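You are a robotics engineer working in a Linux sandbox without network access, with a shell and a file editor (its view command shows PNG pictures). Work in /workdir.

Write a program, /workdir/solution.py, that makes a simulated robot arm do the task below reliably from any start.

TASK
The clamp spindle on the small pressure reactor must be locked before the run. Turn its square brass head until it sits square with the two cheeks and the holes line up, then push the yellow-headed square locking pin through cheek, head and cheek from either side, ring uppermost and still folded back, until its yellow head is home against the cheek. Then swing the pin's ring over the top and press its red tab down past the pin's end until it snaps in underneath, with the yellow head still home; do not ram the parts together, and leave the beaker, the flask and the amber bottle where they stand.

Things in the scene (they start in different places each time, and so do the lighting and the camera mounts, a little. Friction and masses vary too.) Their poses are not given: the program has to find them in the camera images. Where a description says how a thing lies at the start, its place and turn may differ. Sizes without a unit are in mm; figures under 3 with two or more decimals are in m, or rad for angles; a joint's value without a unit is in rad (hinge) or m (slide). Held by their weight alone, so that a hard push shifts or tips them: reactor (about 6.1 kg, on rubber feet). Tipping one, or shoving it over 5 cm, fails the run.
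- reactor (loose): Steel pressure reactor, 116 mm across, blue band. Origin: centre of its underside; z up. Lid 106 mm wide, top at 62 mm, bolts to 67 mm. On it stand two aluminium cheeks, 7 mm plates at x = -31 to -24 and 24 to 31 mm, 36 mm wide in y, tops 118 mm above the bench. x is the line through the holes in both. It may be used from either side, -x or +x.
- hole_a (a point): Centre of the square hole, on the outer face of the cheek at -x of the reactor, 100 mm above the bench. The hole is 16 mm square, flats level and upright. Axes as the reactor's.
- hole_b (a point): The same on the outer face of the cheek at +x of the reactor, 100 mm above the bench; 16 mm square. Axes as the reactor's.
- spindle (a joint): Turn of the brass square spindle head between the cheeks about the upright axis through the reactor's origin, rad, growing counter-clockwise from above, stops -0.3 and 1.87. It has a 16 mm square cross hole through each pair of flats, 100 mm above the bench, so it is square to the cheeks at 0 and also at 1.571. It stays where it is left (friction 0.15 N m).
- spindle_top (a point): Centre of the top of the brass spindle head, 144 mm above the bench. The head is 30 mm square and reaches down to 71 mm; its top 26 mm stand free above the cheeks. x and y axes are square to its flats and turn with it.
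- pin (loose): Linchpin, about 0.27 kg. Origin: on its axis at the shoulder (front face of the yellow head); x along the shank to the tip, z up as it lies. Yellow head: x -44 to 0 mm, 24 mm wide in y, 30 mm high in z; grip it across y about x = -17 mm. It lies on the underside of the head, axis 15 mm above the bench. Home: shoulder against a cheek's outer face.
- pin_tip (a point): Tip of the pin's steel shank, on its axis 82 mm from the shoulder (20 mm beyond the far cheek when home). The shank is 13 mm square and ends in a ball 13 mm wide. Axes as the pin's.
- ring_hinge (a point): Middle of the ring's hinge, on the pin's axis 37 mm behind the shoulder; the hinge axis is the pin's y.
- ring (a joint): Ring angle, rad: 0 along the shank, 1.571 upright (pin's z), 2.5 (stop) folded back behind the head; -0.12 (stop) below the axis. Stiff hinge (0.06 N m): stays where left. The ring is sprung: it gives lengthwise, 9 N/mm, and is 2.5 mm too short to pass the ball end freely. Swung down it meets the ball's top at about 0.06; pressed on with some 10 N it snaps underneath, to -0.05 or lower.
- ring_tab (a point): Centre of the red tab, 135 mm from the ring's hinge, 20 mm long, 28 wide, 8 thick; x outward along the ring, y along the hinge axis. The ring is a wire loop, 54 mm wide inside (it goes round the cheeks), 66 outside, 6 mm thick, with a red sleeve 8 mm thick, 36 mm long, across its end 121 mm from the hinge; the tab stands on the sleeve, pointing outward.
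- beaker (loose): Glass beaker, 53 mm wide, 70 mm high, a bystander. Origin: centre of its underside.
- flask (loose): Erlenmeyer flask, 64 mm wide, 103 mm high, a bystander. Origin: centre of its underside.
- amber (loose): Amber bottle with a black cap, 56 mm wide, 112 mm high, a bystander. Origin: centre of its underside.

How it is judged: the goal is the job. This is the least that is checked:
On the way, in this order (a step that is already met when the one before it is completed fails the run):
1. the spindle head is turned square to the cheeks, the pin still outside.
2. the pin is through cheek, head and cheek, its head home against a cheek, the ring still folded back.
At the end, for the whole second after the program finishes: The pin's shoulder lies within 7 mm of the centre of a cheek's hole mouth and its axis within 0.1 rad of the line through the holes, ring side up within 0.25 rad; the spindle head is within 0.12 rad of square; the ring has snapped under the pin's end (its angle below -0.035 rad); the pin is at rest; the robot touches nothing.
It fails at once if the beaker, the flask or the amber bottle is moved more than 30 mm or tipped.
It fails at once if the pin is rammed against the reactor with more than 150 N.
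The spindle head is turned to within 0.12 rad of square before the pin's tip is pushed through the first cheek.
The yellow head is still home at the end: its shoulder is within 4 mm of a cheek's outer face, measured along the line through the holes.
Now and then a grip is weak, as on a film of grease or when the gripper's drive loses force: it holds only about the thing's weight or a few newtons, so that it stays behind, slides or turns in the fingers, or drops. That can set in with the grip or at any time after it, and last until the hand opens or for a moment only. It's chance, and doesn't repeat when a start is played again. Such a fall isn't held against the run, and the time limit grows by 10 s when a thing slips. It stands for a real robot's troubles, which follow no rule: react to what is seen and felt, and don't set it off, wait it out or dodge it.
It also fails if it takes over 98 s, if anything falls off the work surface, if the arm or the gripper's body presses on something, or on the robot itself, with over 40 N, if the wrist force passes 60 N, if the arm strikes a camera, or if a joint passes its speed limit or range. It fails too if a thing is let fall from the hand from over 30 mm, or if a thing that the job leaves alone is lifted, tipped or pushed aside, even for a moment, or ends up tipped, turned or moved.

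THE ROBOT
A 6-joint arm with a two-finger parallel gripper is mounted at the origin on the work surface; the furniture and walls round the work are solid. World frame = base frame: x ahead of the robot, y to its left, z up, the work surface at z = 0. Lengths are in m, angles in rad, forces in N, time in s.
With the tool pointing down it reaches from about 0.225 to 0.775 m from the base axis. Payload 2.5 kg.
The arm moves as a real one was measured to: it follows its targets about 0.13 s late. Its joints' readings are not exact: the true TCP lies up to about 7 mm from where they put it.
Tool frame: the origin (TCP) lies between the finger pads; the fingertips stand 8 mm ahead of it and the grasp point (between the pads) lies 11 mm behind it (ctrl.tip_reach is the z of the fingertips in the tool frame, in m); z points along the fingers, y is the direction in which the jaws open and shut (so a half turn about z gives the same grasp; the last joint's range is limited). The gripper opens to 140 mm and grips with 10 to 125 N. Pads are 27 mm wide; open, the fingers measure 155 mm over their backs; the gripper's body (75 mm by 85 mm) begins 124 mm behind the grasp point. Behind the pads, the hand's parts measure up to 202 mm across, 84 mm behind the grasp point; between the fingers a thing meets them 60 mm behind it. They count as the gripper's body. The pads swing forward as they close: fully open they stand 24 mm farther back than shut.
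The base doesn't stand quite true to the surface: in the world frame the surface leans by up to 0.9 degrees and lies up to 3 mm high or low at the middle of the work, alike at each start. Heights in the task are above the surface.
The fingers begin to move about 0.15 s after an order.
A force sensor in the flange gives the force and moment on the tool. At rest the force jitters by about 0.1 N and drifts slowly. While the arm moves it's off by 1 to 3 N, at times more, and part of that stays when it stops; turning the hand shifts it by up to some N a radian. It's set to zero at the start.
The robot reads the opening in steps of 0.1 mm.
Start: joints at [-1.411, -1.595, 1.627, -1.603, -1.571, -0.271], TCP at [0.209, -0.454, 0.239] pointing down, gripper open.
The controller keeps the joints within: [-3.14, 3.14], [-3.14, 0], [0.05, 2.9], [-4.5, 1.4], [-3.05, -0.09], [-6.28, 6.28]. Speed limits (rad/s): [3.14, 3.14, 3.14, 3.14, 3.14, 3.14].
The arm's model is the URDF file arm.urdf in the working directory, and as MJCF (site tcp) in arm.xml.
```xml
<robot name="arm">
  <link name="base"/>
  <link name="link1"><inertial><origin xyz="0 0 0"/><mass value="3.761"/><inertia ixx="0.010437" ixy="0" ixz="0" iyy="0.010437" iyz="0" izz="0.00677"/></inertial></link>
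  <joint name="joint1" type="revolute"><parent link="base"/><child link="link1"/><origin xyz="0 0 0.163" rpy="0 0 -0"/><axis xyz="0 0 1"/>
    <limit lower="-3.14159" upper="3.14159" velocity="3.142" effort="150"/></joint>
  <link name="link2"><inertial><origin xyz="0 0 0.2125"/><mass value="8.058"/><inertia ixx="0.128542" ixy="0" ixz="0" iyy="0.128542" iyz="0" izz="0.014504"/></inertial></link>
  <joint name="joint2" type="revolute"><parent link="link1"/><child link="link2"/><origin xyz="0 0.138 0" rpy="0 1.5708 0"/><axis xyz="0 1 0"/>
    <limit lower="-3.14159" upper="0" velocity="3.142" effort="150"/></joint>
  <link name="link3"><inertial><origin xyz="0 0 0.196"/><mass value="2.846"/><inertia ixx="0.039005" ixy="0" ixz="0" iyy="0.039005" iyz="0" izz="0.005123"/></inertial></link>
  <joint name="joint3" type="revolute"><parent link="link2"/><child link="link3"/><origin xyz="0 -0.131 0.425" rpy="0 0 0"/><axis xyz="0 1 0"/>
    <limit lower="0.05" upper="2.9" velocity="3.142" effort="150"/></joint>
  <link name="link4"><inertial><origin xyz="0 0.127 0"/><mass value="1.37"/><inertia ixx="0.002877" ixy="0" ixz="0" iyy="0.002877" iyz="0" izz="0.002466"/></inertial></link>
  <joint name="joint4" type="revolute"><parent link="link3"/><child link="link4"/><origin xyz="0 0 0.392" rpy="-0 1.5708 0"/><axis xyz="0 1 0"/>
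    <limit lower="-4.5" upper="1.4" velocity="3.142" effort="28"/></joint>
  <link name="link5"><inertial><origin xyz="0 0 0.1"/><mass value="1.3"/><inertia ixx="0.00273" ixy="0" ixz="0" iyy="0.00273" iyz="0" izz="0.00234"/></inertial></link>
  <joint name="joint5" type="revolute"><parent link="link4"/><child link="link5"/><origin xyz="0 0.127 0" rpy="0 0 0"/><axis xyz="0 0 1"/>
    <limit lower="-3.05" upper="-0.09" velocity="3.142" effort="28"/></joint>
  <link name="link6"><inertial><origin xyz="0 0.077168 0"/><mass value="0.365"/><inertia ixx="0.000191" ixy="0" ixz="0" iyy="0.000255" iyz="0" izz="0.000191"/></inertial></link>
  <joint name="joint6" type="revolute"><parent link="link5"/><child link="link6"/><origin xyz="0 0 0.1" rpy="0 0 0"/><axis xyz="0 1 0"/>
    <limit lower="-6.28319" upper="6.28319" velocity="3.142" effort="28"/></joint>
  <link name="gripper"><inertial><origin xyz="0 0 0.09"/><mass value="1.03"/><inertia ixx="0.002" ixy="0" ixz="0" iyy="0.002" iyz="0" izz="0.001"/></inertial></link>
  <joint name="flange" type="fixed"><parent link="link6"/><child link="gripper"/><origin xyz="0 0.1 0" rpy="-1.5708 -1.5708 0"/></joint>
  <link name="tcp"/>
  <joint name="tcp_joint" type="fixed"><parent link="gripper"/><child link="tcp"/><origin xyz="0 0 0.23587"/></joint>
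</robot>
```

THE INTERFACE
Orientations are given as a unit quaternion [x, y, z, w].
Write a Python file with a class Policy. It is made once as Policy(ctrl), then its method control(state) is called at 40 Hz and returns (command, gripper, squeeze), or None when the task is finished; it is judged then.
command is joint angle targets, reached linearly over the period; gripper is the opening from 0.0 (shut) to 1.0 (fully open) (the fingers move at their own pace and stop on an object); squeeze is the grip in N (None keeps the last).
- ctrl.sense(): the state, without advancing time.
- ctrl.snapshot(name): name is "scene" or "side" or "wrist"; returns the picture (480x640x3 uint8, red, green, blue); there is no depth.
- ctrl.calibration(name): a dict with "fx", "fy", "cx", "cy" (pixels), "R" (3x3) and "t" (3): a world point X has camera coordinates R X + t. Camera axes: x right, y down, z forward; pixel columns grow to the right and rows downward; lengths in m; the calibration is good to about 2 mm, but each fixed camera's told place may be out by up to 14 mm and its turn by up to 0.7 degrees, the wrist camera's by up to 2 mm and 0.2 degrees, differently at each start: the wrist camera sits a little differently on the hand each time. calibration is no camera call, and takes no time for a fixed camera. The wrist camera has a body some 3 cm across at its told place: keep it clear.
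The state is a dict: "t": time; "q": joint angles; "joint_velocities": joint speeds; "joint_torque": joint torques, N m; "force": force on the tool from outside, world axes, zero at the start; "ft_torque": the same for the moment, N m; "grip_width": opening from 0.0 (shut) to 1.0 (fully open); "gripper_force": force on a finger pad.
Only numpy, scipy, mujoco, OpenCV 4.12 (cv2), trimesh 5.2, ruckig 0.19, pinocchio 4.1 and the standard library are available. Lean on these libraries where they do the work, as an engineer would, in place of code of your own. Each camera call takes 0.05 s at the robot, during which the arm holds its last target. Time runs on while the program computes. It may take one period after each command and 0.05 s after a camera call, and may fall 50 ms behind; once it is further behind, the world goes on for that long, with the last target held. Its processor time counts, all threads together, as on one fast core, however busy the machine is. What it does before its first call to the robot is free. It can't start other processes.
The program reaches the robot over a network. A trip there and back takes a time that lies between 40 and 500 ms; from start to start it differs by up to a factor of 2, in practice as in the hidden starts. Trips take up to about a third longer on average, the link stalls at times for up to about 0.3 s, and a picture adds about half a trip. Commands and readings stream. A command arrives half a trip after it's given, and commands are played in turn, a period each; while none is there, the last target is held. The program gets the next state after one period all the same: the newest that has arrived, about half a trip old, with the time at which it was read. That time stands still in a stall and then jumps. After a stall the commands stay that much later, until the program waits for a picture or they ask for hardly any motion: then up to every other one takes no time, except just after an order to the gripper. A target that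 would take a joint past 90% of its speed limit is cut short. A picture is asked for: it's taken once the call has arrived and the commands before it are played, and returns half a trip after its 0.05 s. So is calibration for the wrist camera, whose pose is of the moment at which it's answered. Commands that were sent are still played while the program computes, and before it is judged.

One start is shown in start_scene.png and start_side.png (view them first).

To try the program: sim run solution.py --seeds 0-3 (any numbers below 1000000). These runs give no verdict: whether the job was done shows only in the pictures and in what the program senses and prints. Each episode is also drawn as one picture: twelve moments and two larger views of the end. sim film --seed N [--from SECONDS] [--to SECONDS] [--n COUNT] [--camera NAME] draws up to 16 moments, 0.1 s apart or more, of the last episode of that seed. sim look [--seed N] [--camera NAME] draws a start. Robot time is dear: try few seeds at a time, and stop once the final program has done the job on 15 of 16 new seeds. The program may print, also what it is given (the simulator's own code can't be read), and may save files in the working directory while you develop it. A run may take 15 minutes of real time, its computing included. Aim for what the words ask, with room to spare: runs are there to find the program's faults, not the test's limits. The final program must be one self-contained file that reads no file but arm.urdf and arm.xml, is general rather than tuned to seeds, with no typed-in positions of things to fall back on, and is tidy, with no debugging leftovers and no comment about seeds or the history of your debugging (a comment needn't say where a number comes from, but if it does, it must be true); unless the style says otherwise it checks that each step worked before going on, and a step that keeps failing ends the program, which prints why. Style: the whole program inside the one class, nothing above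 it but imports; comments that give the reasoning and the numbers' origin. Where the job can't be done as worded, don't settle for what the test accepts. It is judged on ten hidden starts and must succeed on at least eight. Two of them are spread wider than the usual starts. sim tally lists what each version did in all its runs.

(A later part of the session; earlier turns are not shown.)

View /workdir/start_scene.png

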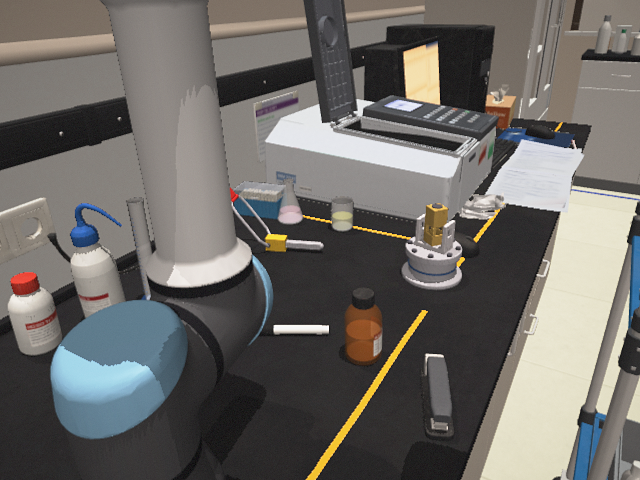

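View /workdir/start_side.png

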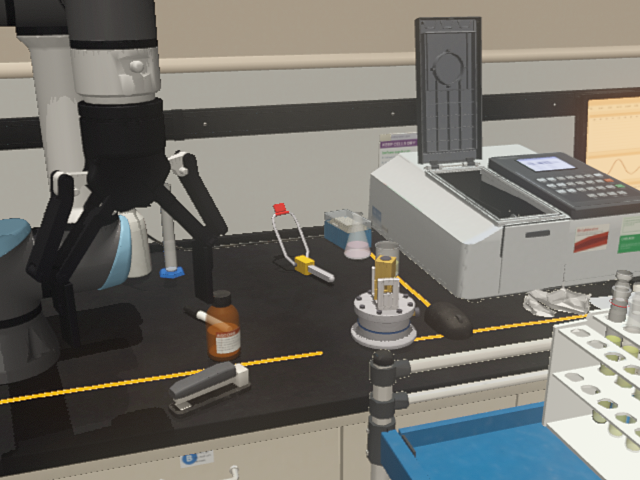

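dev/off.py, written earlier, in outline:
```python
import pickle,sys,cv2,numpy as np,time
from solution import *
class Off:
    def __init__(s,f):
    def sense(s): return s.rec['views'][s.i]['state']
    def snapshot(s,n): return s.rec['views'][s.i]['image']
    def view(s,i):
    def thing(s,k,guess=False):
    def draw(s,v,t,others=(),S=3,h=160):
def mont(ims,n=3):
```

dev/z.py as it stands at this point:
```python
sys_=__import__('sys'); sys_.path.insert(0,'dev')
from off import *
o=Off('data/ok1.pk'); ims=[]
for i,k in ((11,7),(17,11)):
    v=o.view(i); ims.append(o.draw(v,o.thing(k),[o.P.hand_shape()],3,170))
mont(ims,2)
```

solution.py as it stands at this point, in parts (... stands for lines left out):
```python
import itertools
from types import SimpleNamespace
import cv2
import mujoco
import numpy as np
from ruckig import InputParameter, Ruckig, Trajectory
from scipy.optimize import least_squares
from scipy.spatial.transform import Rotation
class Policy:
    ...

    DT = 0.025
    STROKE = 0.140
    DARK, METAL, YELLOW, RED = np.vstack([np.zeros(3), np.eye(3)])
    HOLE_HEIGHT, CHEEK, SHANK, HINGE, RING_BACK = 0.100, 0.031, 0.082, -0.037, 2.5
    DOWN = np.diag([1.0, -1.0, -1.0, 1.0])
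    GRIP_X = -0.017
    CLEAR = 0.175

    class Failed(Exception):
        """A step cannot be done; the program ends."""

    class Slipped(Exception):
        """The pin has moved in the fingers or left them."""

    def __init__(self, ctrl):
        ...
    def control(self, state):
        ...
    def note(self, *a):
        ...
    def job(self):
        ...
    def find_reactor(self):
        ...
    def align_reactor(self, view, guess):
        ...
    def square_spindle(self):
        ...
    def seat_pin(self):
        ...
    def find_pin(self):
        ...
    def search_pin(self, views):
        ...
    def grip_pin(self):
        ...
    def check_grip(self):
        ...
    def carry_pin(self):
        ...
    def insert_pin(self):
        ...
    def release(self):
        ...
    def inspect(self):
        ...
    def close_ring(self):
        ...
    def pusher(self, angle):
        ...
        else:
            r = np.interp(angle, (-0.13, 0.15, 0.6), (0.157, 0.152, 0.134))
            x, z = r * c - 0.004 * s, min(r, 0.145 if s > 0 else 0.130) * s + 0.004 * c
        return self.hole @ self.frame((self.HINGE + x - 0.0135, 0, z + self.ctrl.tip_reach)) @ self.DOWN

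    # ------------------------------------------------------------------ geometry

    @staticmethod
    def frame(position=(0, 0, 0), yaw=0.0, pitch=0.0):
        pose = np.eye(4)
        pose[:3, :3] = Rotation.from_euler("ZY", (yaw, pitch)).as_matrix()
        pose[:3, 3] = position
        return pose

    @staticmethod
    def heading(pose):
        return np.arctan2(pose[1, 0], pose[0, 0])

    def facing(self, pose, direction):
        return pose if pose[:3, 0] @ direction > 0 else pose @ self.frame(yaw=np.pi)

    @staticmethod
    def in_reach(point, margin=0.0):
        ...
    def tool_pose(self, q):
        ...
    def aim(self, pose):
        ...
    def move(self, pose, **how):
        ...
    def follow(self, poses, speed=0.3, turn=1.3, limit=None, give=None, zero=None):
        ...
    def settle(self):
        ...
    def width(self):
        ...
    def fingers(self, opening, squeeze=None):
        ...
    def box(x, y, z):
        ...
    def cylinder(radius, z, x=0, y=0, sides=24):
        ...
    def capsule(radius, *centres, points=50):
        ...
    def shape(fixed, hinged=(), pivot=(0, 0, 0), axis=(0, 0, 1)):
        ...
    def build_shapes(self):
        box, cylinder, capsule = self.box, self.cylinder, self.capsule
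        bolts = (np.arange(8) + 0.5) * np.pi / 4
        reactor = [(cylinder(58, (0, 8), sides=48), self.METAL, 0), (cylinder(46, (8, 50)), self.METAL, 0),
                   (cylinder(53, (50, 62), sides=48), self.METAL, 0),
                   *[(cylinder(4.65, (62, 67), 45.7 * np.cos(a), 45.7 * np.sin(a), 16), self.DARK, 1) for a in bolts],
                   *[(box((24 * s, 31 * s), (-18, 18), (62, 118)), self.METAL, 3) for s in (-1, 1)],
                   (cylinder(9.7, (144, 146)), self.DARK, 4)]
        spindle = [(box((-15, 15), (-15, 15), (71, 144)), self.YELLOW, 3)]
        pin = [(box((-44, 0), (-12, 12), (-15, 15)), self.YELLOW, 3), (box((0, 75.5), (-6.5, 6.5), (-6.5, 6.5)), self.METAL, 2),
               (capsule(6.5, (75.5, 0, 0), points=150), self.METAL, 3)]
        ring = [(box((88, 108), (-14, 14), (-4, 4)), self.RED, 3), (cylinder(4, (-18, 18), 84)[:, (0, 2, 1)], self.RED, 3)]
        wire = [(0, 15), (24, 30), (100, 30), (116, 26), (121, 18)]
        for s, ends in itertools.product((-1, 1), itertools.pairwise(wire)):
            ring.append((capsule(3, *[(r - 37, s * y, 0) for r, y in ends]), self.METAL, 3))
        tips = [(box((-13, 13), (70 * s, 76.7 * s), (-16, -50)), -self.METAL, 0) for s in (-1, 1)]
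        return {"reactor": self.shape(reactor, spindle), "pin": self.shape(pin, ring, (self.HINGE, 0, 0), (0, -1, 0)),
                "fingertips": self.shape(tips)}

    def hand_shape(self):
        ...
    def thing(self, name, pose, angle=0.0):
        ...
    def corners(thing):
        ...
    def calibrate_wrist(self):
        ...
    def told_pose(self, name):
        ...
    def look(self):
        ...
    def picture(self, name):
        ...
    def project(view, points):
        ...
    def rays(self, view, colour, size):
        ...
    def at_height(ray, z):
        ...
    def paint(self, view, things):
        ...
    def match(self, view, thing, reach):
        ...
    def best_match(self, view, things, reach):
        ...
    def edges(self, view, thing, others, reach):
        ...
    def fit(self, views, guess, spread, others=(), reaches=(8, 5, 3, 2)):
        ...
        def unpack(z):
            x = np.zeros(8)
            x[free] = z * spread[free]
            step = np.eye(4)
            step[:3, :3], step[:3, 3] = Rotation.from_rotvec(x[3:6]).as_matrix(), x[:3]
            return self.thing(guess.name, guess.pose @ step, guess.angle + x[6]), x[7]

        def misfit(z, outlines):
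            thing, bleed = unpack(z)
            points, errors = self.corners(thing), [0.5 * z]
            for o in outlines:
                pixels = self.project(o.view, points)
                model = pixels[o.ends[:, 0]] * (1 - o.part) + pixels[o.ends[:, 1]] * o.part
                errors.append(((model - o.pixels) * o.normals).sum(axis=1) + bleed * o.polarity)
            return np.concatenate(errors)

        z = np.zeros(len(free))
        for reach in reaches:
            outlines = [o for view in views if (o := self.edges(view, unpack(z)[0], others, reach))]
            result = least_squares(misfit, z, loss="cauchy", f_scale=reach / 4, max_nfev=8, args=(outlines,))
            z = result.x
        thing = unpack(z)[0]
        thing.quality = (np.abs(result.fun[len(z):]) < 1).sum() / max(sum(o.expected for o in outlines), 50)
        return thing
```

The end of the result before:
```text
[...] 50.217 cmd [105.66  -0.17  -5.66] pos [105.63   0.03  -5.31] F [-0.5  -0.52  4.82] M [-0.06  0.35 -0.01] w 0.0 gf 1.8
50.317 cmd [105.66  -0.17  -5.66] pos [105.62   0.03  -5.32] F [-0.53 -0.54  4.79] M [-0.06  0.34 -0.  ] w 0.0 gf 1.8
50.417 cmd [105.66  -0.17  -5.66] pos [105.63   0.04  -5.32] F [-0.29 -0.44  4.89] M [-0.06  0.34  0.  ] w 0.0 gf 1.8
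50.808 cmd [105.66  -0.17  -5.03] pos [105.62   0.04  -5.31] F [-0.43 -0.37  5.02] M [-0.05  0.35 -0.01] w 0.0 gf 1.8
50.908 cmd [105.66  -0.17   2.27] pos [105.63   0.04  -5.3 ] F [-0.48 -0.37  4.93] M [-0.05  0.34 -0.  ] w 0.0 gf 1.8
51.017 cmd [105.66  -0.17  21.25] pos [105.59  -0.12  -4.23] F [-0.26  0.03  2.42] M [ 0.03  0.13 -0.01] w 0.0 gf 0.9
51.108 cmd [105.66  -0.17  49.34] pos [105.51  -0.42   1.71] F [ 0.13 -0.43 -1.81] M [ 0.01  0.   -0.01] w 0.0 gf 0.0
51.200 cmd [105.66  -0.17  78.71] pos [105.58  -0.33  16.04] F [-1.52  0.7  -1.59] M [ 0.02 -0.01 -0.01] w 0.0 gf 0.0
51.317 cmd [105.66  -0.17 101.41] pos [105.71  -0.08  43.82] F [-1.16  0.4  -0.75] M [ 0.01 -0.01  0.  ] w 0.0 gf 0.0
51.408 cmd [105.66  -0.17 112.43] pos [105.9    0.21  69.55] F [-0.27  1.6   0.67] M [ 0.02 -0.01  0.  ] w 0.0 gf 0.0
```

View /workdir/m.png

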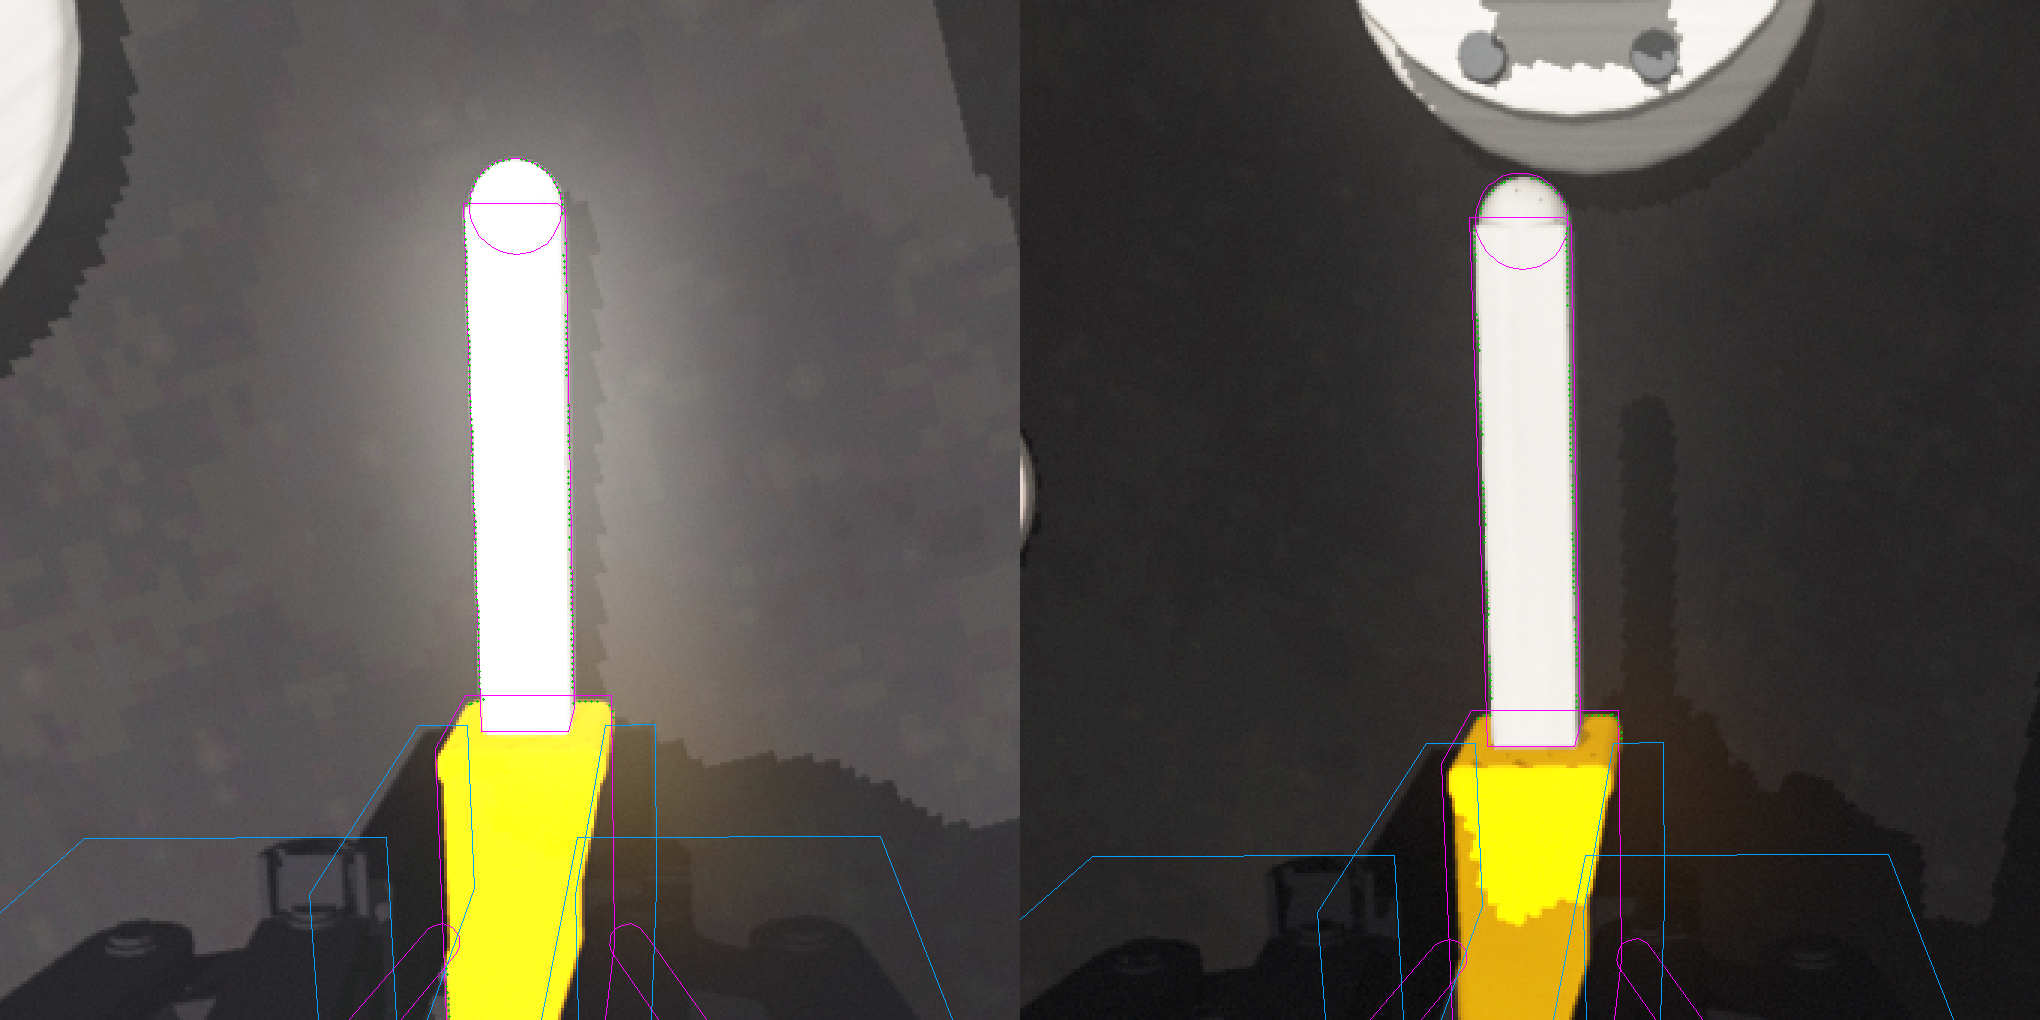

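```bash
cd /workdir; python - <<'E'
s=open('solution.py').read()
s=s.replace('''        def misfit(z, outlines):
            thing, bleed = unpack(z)
            points, errors = self.corners(thing), [0.5 * z]
''','''        def misfit(z, outlines):
            thing, bleed = unpack(z)
            points, errors = self.corners(thing), [np.zeros(0)]
''')
s=s.replace('''            result = least_squares(misfit, z, loss="cauchy", f_scale=reach / 4, max_nfev=8, args=(outlines,))
            z = result.x
        thing = unpack(z)[0]
        thing.quality = (np.abs(result.fun[len(z):]) < 1).sum() / max(sum(o.expected for o in outlines), 50)
''','''            for scale in (reach / 2, reach / 4):
                weights = 1 / np.hypot(1, misfit(z, outlines) / scale)
                z = least_squares(lambda z: np.r_[weights * misfit(z, outlines), 0.5 * z], z, method="lm", ftol=0.01).x
        thing = unpack(z)[0]
        thing.quality = (np.abs(misfit(z, outlines)) < 1).sum() / max(sum(o.expected for o in outlines), 50)
        thing.cost = np.log1p((misfit(z, outlines) / .4) ** 2).mean(); thing.bleed = unpack(z)[1]
''')
s=s.replace('''    @staticmethod
    def box(x, y, z):
        return np.array(list(itertools.product(x, y, z))) / 1000
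''','''    def box(self, x, y, z, rounding=0.0):
        centres = itertools.product(*[(min(span) + rounding, max(span) - rounding) for span in (x, y, z)])
        return self.capsule(rounding, *centres, points=30 if rounding else 1)
''')
s=s.replace("    CLEAR = 0.175\n","    CLEAR = 0.175\n    D = dict(head=1.5, shank=1., spin=1., cheek=1., boltR=45.7, boltr=4.65, phase=0., disc=9.7, discz=146, base=8, lidz=50, tab=1., len=75.5, lidr=53,baser=58, boltz=67, spinz=71, w1=24,w2=100,w3=116,w4=26,w0=15)\n")
s=s.replace("box, cylinder, capsule = self.box, self.cylinder, self.capsule","box, cylinder, capsule, D = self.box, self.cylinder, self.capsule, self.D")
s=s.replace("(np.arange(8) + 0.5) * np.pi / 4\n","(np.arange(8) + 0.5) * np.pi / 4 + D['phase']\n")
s=s.replace("cylinder(58, (0, 8), sides","cylinder(D['baser'], (0, D['base']), sides").replace("cylinder(53, (50, 62)","cylinder(D['lidr'], (D['lidz'], 62)")
s=s.replace("cylinder(4.65, (62, 67), 45.7 * np.cos(a), 45.7 * np.sin(a)","cylinder(D['boltr'], (62, D['boltz']), D['boltR'] * np.cos(a), D['boltR'] * np.sin(a)")
s=s.replace("(62, 118))","(62, 118), D['cheek'])").replace("cylinder(9.7, (144, 146))","cylinder(D['disc'], (144, D['discz']))").replace("(71, 144))","(D['spinz'], 144), D['spin'])")
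s=s.replace("(-12, 12), (-15, 15))","(-12, 12), (-15, 15), D['head'])").replace("box((0, 75.5), (-6.5, 6.5), (-6.5, 6.5))","box((-1, D['len']), (-6.5, 6.5), (-6.5, 6.5), D['shank'])").replace("(-14, 14), (-4, 4))","(-14, 14), (-4, 4), D['tab'])")
s=s.replace("[(0, 15), (24, 30), (100, 30), (116, 26), (121, 18)]","[(0, D['w0']), (D['w1'], 30), (D['w2'], 30), (D['w3'], D['w4']), (121, 18)]")
open('solution.py','w').write(s)
E
cat > dev/cal.py <<'E'
import sys; sys.path.insert(0,'dev')
from off import *
from multiprocessing import Pool
O=[Off(f) for f in ('data/ok1.pk','data/slip0.pk')]
def jobs(kind):
    J=[]
    for o in O:
        for k,f in enumerate(o.rec['fits']):
            if kind=='r' and k in (2,3,14,17) and not (k==17 and o is O[0]) or kind=='p' and (k in (5,7) or o is O[0] and k in (9,11)):
                for i in f['views']:
                    v=o.view(i); J.append((o,v,k,[o.P.hand_shape()]+([o.thing(13)] if k==14 and o is O[0] else [])))
    return J
JJ={k:jobs(k) for k in 'rp'}
def cost(a):
    kind,D=a; Policy.D=D; sh=O[0].P.build_shapes(); c=[]
    for o,v,k,oth in JJ[kind]:
        o.P.shapes=sh; t=o.P.fit([v],o.thing(k),[.003]*3+([.005,.005,.02,.03] if kind=='r' else [.005,.005,.02,.03]),oth,(3,2,2)); c.append(t.cost)
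    return np.mean(c)
D=dict(Policy.D)
steps=dict(r=dict(spin=.5,cheek=.7,boltR=.15,boltr=.15,phase=.01,disc=.15,discz=.7,base=3,lidz=3,spinz=4),p=dict(head=.5,shank=.4,tab=.6,len=1,w0=1,w1=1,w2=2,w3=1,w4=1))
with Pool(4) as pool:
  for it in range(2):
    for kind in 'rp':
        for n,h in steps[kind].items():
            vals=[D[n]+h*j for j in (-2,-1,0,1,2) if n=='phase' or D[n]+h*j>=0]
            c=pool.map(cost,[(kind,{**D,n:x}) for x in vals]); D[n]=vals[int(np.argmin(c))]
            print(n,np.round(vals,3),np.round(np.array(c)*1000,1),flush=True)
print(D)
E
OMP_NUM_THREADS=1 OPENBLAS_NUM_THREADS=1 python dev/cal.py
```

```text
spin [0.  0.5 1.  1.5 2. ] [363.2 358.3 351.1 360.4 379.8]
cheek [0.3 1.  1.7 2.4] [340.4 351.1 343.9 350. ]
boltR [45.4  45.55 45.7  45.85 46.  ] [371.9 344.2 340.4 355.3 385.4]
boltr [4.35 4.5  4.65 4.8  4.95] [403.6 361.3 340.4 342.5 378.8]
phase [-0.02 -0.01  0.    0.01  0.02] [344.1 341.  340.4 339.8 341.2]
disc [ 9.4   9.55  9.7   9.85 10.  ] [383.4 352.5 339.8 346.5 375.4]
discz [144.6 145.3 146.  146.7 147.4] [350.8 342.4 339.8 344.5 354.4]
base [ 2  5  8 11 14] [366.2 348.6 339.8 330.8 341.6]
lidz [44 47 50 53 56] [331.9 333.5 330.8 334.1 335.2]
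spinz [63 67 71 75 79] [338.4 344.9 330.8 359.6 340.7]
head [0.5 1.  1.5 2.  2.5] [425.3 417.1 397.8 390.8 409.3]
shank [0.2 0.6 1.  1.4 1.8] [412.6 412.8 390.8 404.8 421.5]
tab [0.4 1.  1.6 2.2] [399.6 390.8 391.6 409.1]
len [73.5 74.5 75.5 76.5 77.5] [420.1 398.  390.8 391.3 396. ]
w0 [13 14 15 16 17] [425.3 427.9 390.8 379.5 404.5]
w1 [22 23 24 25 26] [396.9 387.9 379.5 393.8 401.3]
w2 [ 96  98 100 102 104] [359.3 367.1 379.5 385.9 391.8]
w3 [114 115 116 117 118] [351.9 345.1 359.3 360.3 360.4]
w4 [24 25 26 27 28] [387.8 372.5 345.1 377.3 393.4]
spin [0.  0.5 1.  1.5 2. ] [360.1 343.9 330.8 346.8 371.4]
cheek [0.3 1.  1.7] [330.8 339.9 349. ]
boltR [45.4  45.55 45.7  45.85 46.  ] [375.  338.8 330.8 345.8 380.9]
boltr [4.35 4.5  4.65 4.8  4.95] [400.2 360.2 330.8 338.  380.6]
phase [-0.01  0.    0.01  0.02  0.03] [336.1 335.5 330.8 331.6 348.1]
disc [ 9.4   9.55  9.7   9.85 10.  ] [374.4 342.7 330.8 342.4 367.2]
discz [144.6 145.3 146.  146.7 147.4] [342.8 333.6 330.8 340.2 349. ]
base [ 5  8 11 14 17] [348.6 339.8 330.8 341.6 349.2]
lidz [44 47 50 53 56] [331.9 333.5 330.8 334.1 335.2]
spinz [63 67 71 75 79] [338.4 344.9 330.8 359.6 340.7]
head [1.  1.5 2.  2.5 3. ] [369.  348.5 345.1 362.4 395.4]
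shank [0.2 0.6 1.  1.4 1.8] [362.1 359.6 345.1 353.6 370.6]
tab [0.4 1.  1.6 2.2] [351.2 345.1 349.3 358.5]
len [73.5 74.5 75.5 76.5 77.5] [373.8 350.  345.1 341.  349.1]
w0 [14 15 16 17 18] [386.7 361.4 341.  371.9 380. ]
w1 [22 23 24 25 26] [364.5 350.4 341.  350.2 366.4]
w2 [ 92  94  96  98 100] [378.5 351.7 341.  356.5 367.8]
w3 [113 114 115 116 117] [372.9 348.7 341.  359.4 361. ]
w4 [24 25 26 27 28] [382.7 370.7 341.  373.5 392.9]
{'head': 2.0, 'shank': 1.0, 'spin': 1.0, 'cheek': 0.30000000000000004, 'boltR': 45.7, 'boltr': 4.65, 'phase': 0.01, 'disc': 9.7, 'discz': 146.0, 'base': 11, 'lidz': 50, 'tab': 1.0, 'len': 76.5, 'lidr': 53, 'baser': 58, 'boltz': 67, 'spinz': 71, 'w1': 24, 'w2': 96, 'w3': 115, 'w4': 26, 'w0': 16}
```

```bash
cd /workdir; sed -i "s/^    D = dict.*/    D = {'head': 1.8, 'shank': 1.0, 'spin': 1.0, 'cheek': 0, 'boltR': 45.7, 'boltr': 4.7, 'phase': 0.0, 'disc': 9.7, 'discz': 146.0, 'base': 11, 'lidz': 50, 'tab': 1.0, 'len': 76.5, 'lidr': 53, 'baser': 58, 'boltz': 67, 'spinz': 71, 'w1': 24, 'w2': 96, 'w3': 115, 'w4': 26, 'w0': 16}/" solution.py; cat > dev/z.py <<'E'
sys_=__import__('sys'); sys_.path.insert(0,'dev')
from off import *
for f in ('ok1','slip0','slip1'):
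    o=Off(f'data/{f}.pk'); P=o.P; R=o.thing(3); print(f)
    for i,k in ((11,7),(14,9),(17,11),(20,13),(23,16))[:5 if f=='ok1' else 2]:
        v=o.view(i); g=o.thing(k,True); oth=[R,P.hand_shape()]
        t0=time.time(); t=P.fit([v],g,[.01,.001,.01,0,.2,.01,0],oth); print(i,'loose',rel(g,t),'q %.2f b %.2f'%(t.quality,t.bleed),'%.3f'%(time.time()-t0))
        t=P.fit([v],g,[.003,.001,.003,0,0,.01,0],oth); print(i,'tight',rel(g,t),'q %.2f b %.2f'%(t.quality,t.bleed))
        s=o.view(i+1); t2=P.fit([s],t,[.005,.005,.005,0,.2,0,0],oth,(6,4,3,2)); print('  scene',rel(t,t2),'q %.2f'%t2.quality)
        s=o.view(i+2); t2=P.fit([s],t,[.005,.005,.005,0,.2,0,0],oth,(6,4,3,2)); print('  side ',rel(t,t2),'q %.2f'%t2.quality)
# cheek direction from gradient energy along the top edges
from scipy.ndimage import map_coordinates
for f in ('ok1','slip0'):
    o=Off(f'data/{f}.pk'); P=o.P
    for i in (3,4,5,6,26,27,33):
        v=o.view(i); R=P.fit([v],o.thing(2 if i<5 else 3),[.002]*3+[.005,.005,.02,.05]); g=v.image.astype(float).mean(2); out=[]
        for x in (-31,-24,24,31):
            ys=np.linspace(-15,15,31); xs=np.arange(-1.5,1.51,.05); best=(0,0,0)
            for a in np.arange(-.05,.05,.002):
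                X=np.stack(np.broadcast_arrays(x+xs[:,None]-a*ys,ys+0*xs[:,None],118.),-1).reshape(-1,3)/1e3
                uv=P.project(v,X@R.pose[:3,:3].T+R.pose[:3,3]); p=map_coordinates(g,uv.T[::-1],order=1).reshape(len(xs),-1)
                d=(p[10:]-p[:-10]).mean(1); e=np.abs(d).max()
                if e>best[0]: best=(e,a,xs[5:-5][np.abs(d).argmax()])
            if best[0]>15: out.append((x,round(best[0]),round(best[1],3),round(best[2],2)))
        print(f,i,[tuple(map(float,x)) for x in out])
E
python dev/z.py
```

```text
ok1
11 loose [ 0.173  0.189  1.382 -0.    -0.007 -0.002  2.164] q 0.71 b -0.12 0.034
11 tight [ 0.227  0.173  1.407 -0.     0.    -0.001  2.164] q 0.69 b -0.10
  scene [-1.071  1.749 -3.326  0.     0.01  -0.     2.164] q 0.77
  side  [ 2.226 -2.41  -1.65   0.     0.009 -0.     2.164] q 0.59
14 loose [0.563 0.198 0.194 0.    0.002 0.001 2.164] q 0.49 b -0.40 0.034
14 tight [0.527 0.196 0.097 0.    0.    0.001 2.164] q 0.48 b -0.37
  scene [-0.578  1.674 -3.653  0.    -0.007  0.     2.164] q 0.72
  side  [ 4.818 -1.867 -0.66   0.    -0.004 -0.     2.164] q 0.60
17 loose [ 0.912  0.188  1.992 -0.    -0.028 -0.     2.164] q 0.30 b -1.20 0.034
17 tight [ 1.079  0.196  1.708  0.    -0.     0.003  2.164] q 0.36 b -1.16
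  scene [ 0.329  3.341 -5.129  0.    -0.006  0.     2.164] q 0.33
  side  [ 5.461  6.126 -1.787  0.    -0.054  0.     2.164] q 0.24
20 loose [1.673 0.034 3.065 0.    0.003 0.004 2.164] q 0.35 b -1.30 0.038
20 tight [1.671 0.044 3.101 0.    0.    0.004 2.164] q 0.37 b -1.33
  scene [-1.056  2.722 -6.019  0.    -0.004 -0.     2.164] q 0.36
  side  [ 2.685  4.05  -8.617  0.     0.011 -0.     2.164] q 0.32
23 loose [ 1.072 -0.198 -0.04   0.     0.072  0.011  2.164] q 0.58 b -0.13 0.033
23 tight [ 0.313 -0.035 -0.564 -0.    -0.     0.002  2.164] q 0.44 b -0.06
  scene [ 1.435 -2.412 -1.383  0.     0.001 -0.     2.164] q 0.50
  side  [ 1.001 -1.324 -5.736  0.     0.058  0.     2.164] q 0.38
slip0
11 loose [ 0.014 -0.052  1.885  0.    -0.007 -0.002  2.475] q 0.78 b 0.19 0.047
11 tight [ 0.059 -0.026  1.722 -0.    -0.    -0.002  2.475] q 0.79 b 0.22
  scene [-1.458  0.99   0.489  0.     0.035 -0.     2.475] q 0.80
  side  [-2.558  6.268 -3.583  0.     0.029 -0.     2.475] q 0.76
14 loose [-1.191 -1.616 -2.191 -0.    -0.066 -0.003  2.475] q 0.59 b -0.88 0.036
14 tight [-0.797 -1.435 -3.605 -0.    -0.     0.002  2.475] q 0.58 b -0.64
  scene [  0.579  -0.39  -12.622  -0.      0.039  -0.      2.475] q 0.81
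  side  [  5.816   2.383 -14.033  -0.      0.046   0.      2.475] q 0.68
slip1
11 loose [ 0.092 -0.014  1.881  0.    -0.001 -0.002  2.475] q 0.78 b 0.21 0.031
11 tight [ 0.099 -0.01   1.808 -0.    -0.    -0.002  2.475] q 0.78 b 0.22
  scene [-1.256  0.711  0.621  0.     0.035 -0.     2.475] q 0.82
  side  [-2.23   6.032 -3.389  0.     0.029 -0.     2.475] q 0.78
14 loose [-1.08  -1.491 -2.092 -0.    -0.058 -0.005  2.475] q 0.58 b -0.89 0.040
14 tight [-0.724 -1.353 -3.218  0.     0.    -0.     2.475] q 0.66 b -0.68
  scene [  0.257  -0.132 -12.893   0.      0.035  -0.      2.475] q 0.83
  side  [  4.194   3.006 -14.55    0.      0.042  -0.      2.475] q 0.73
ok1 3 [(-24.0, 30.0, -0.004, -0.4), (24.0, 47.0, 0.004, 0.1), (31.0, 46.0, -0.002, 0.1)]
ok1 4 [(-31.0, 67.0, 0.03, -0.4), (-24.0, 21.0, -0.004, -0.55), (24.0, 43.0, 0.012, 0.0), (31.0, 55.0, -0.002, 0.25)]
ok1 5 [(-31.0, 52.0, -0.004, -0.05), (-24.0, 47.0, 0.008, 0.2), (24.0, 32.0, -0.008, 0.35), (31.0, 58.0, -0.004, -0.15)]
ok1 6 [(-24.0, 63.0, -0.002, -0.3), (24.0, 50.0, -0.004, -0.05), (31.0, 54.0, 0.0, 0.0)]
ok1 26 [(-31.0, 33.0, -0.002, -0.05), (-24.0, 55.0, -0.002, -0.35), (24.0, 30.0, 0.026, 0.1), (31.0, 40.0, -0.012, 0.05)]
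ok1 27 [(-31.0, 37.0, 0.028, -0.35), (-24.0, 20.0, -0.016, -0.4), (24.0, 56.0, 0.0, -0.15), (31.0, 37.0, -0.002, 0.1)]
ok1 33 [(-31.0, 36.0, 0.026, -0.4), (-24.0, 18.0, 0.01, -0.3), (24.0, 53.0, -0.006, -0.15), (31.0, 37.0, -0.004, 0.1)]
slip0 3 [(-31.0, 16.0, 0.004, -0.05), (24.0, 19.0, -0.016, -0.15)]
slip0 4 [(-31.0, 52.0, -0.002, 0.1), (24.0, 21.0, -0.02, -0.15)]
slip0 5 [(-24.0, 24.0, 0.02, 0.0), (24.0, 30.0, -0.004, 0.35), (31.0, 99.0, -0.002, 0.6)]
slip0 6 [(-31.0, 22.0, 0.0, -0.1), (31.0, 18.0, 0.0, 0.05)]
slip0 26 [(-31.0, 22.0, 0.02, -0.1), (31.0, 17.0, 0.0, -0.35)]
slip0 27 [(-24.0, 27.0, 0.046, 0.55), (24.0, 46.0, -0.006, 0.15), (31.0, 52.0, -0.05, 1.25)]
slip0 33 [(-24.0, 27.0, 0.044, 0.55), (24.0, 49.0, -0.004, 0.15), (31.0, 52.0, -0.05, 1.25)]
```

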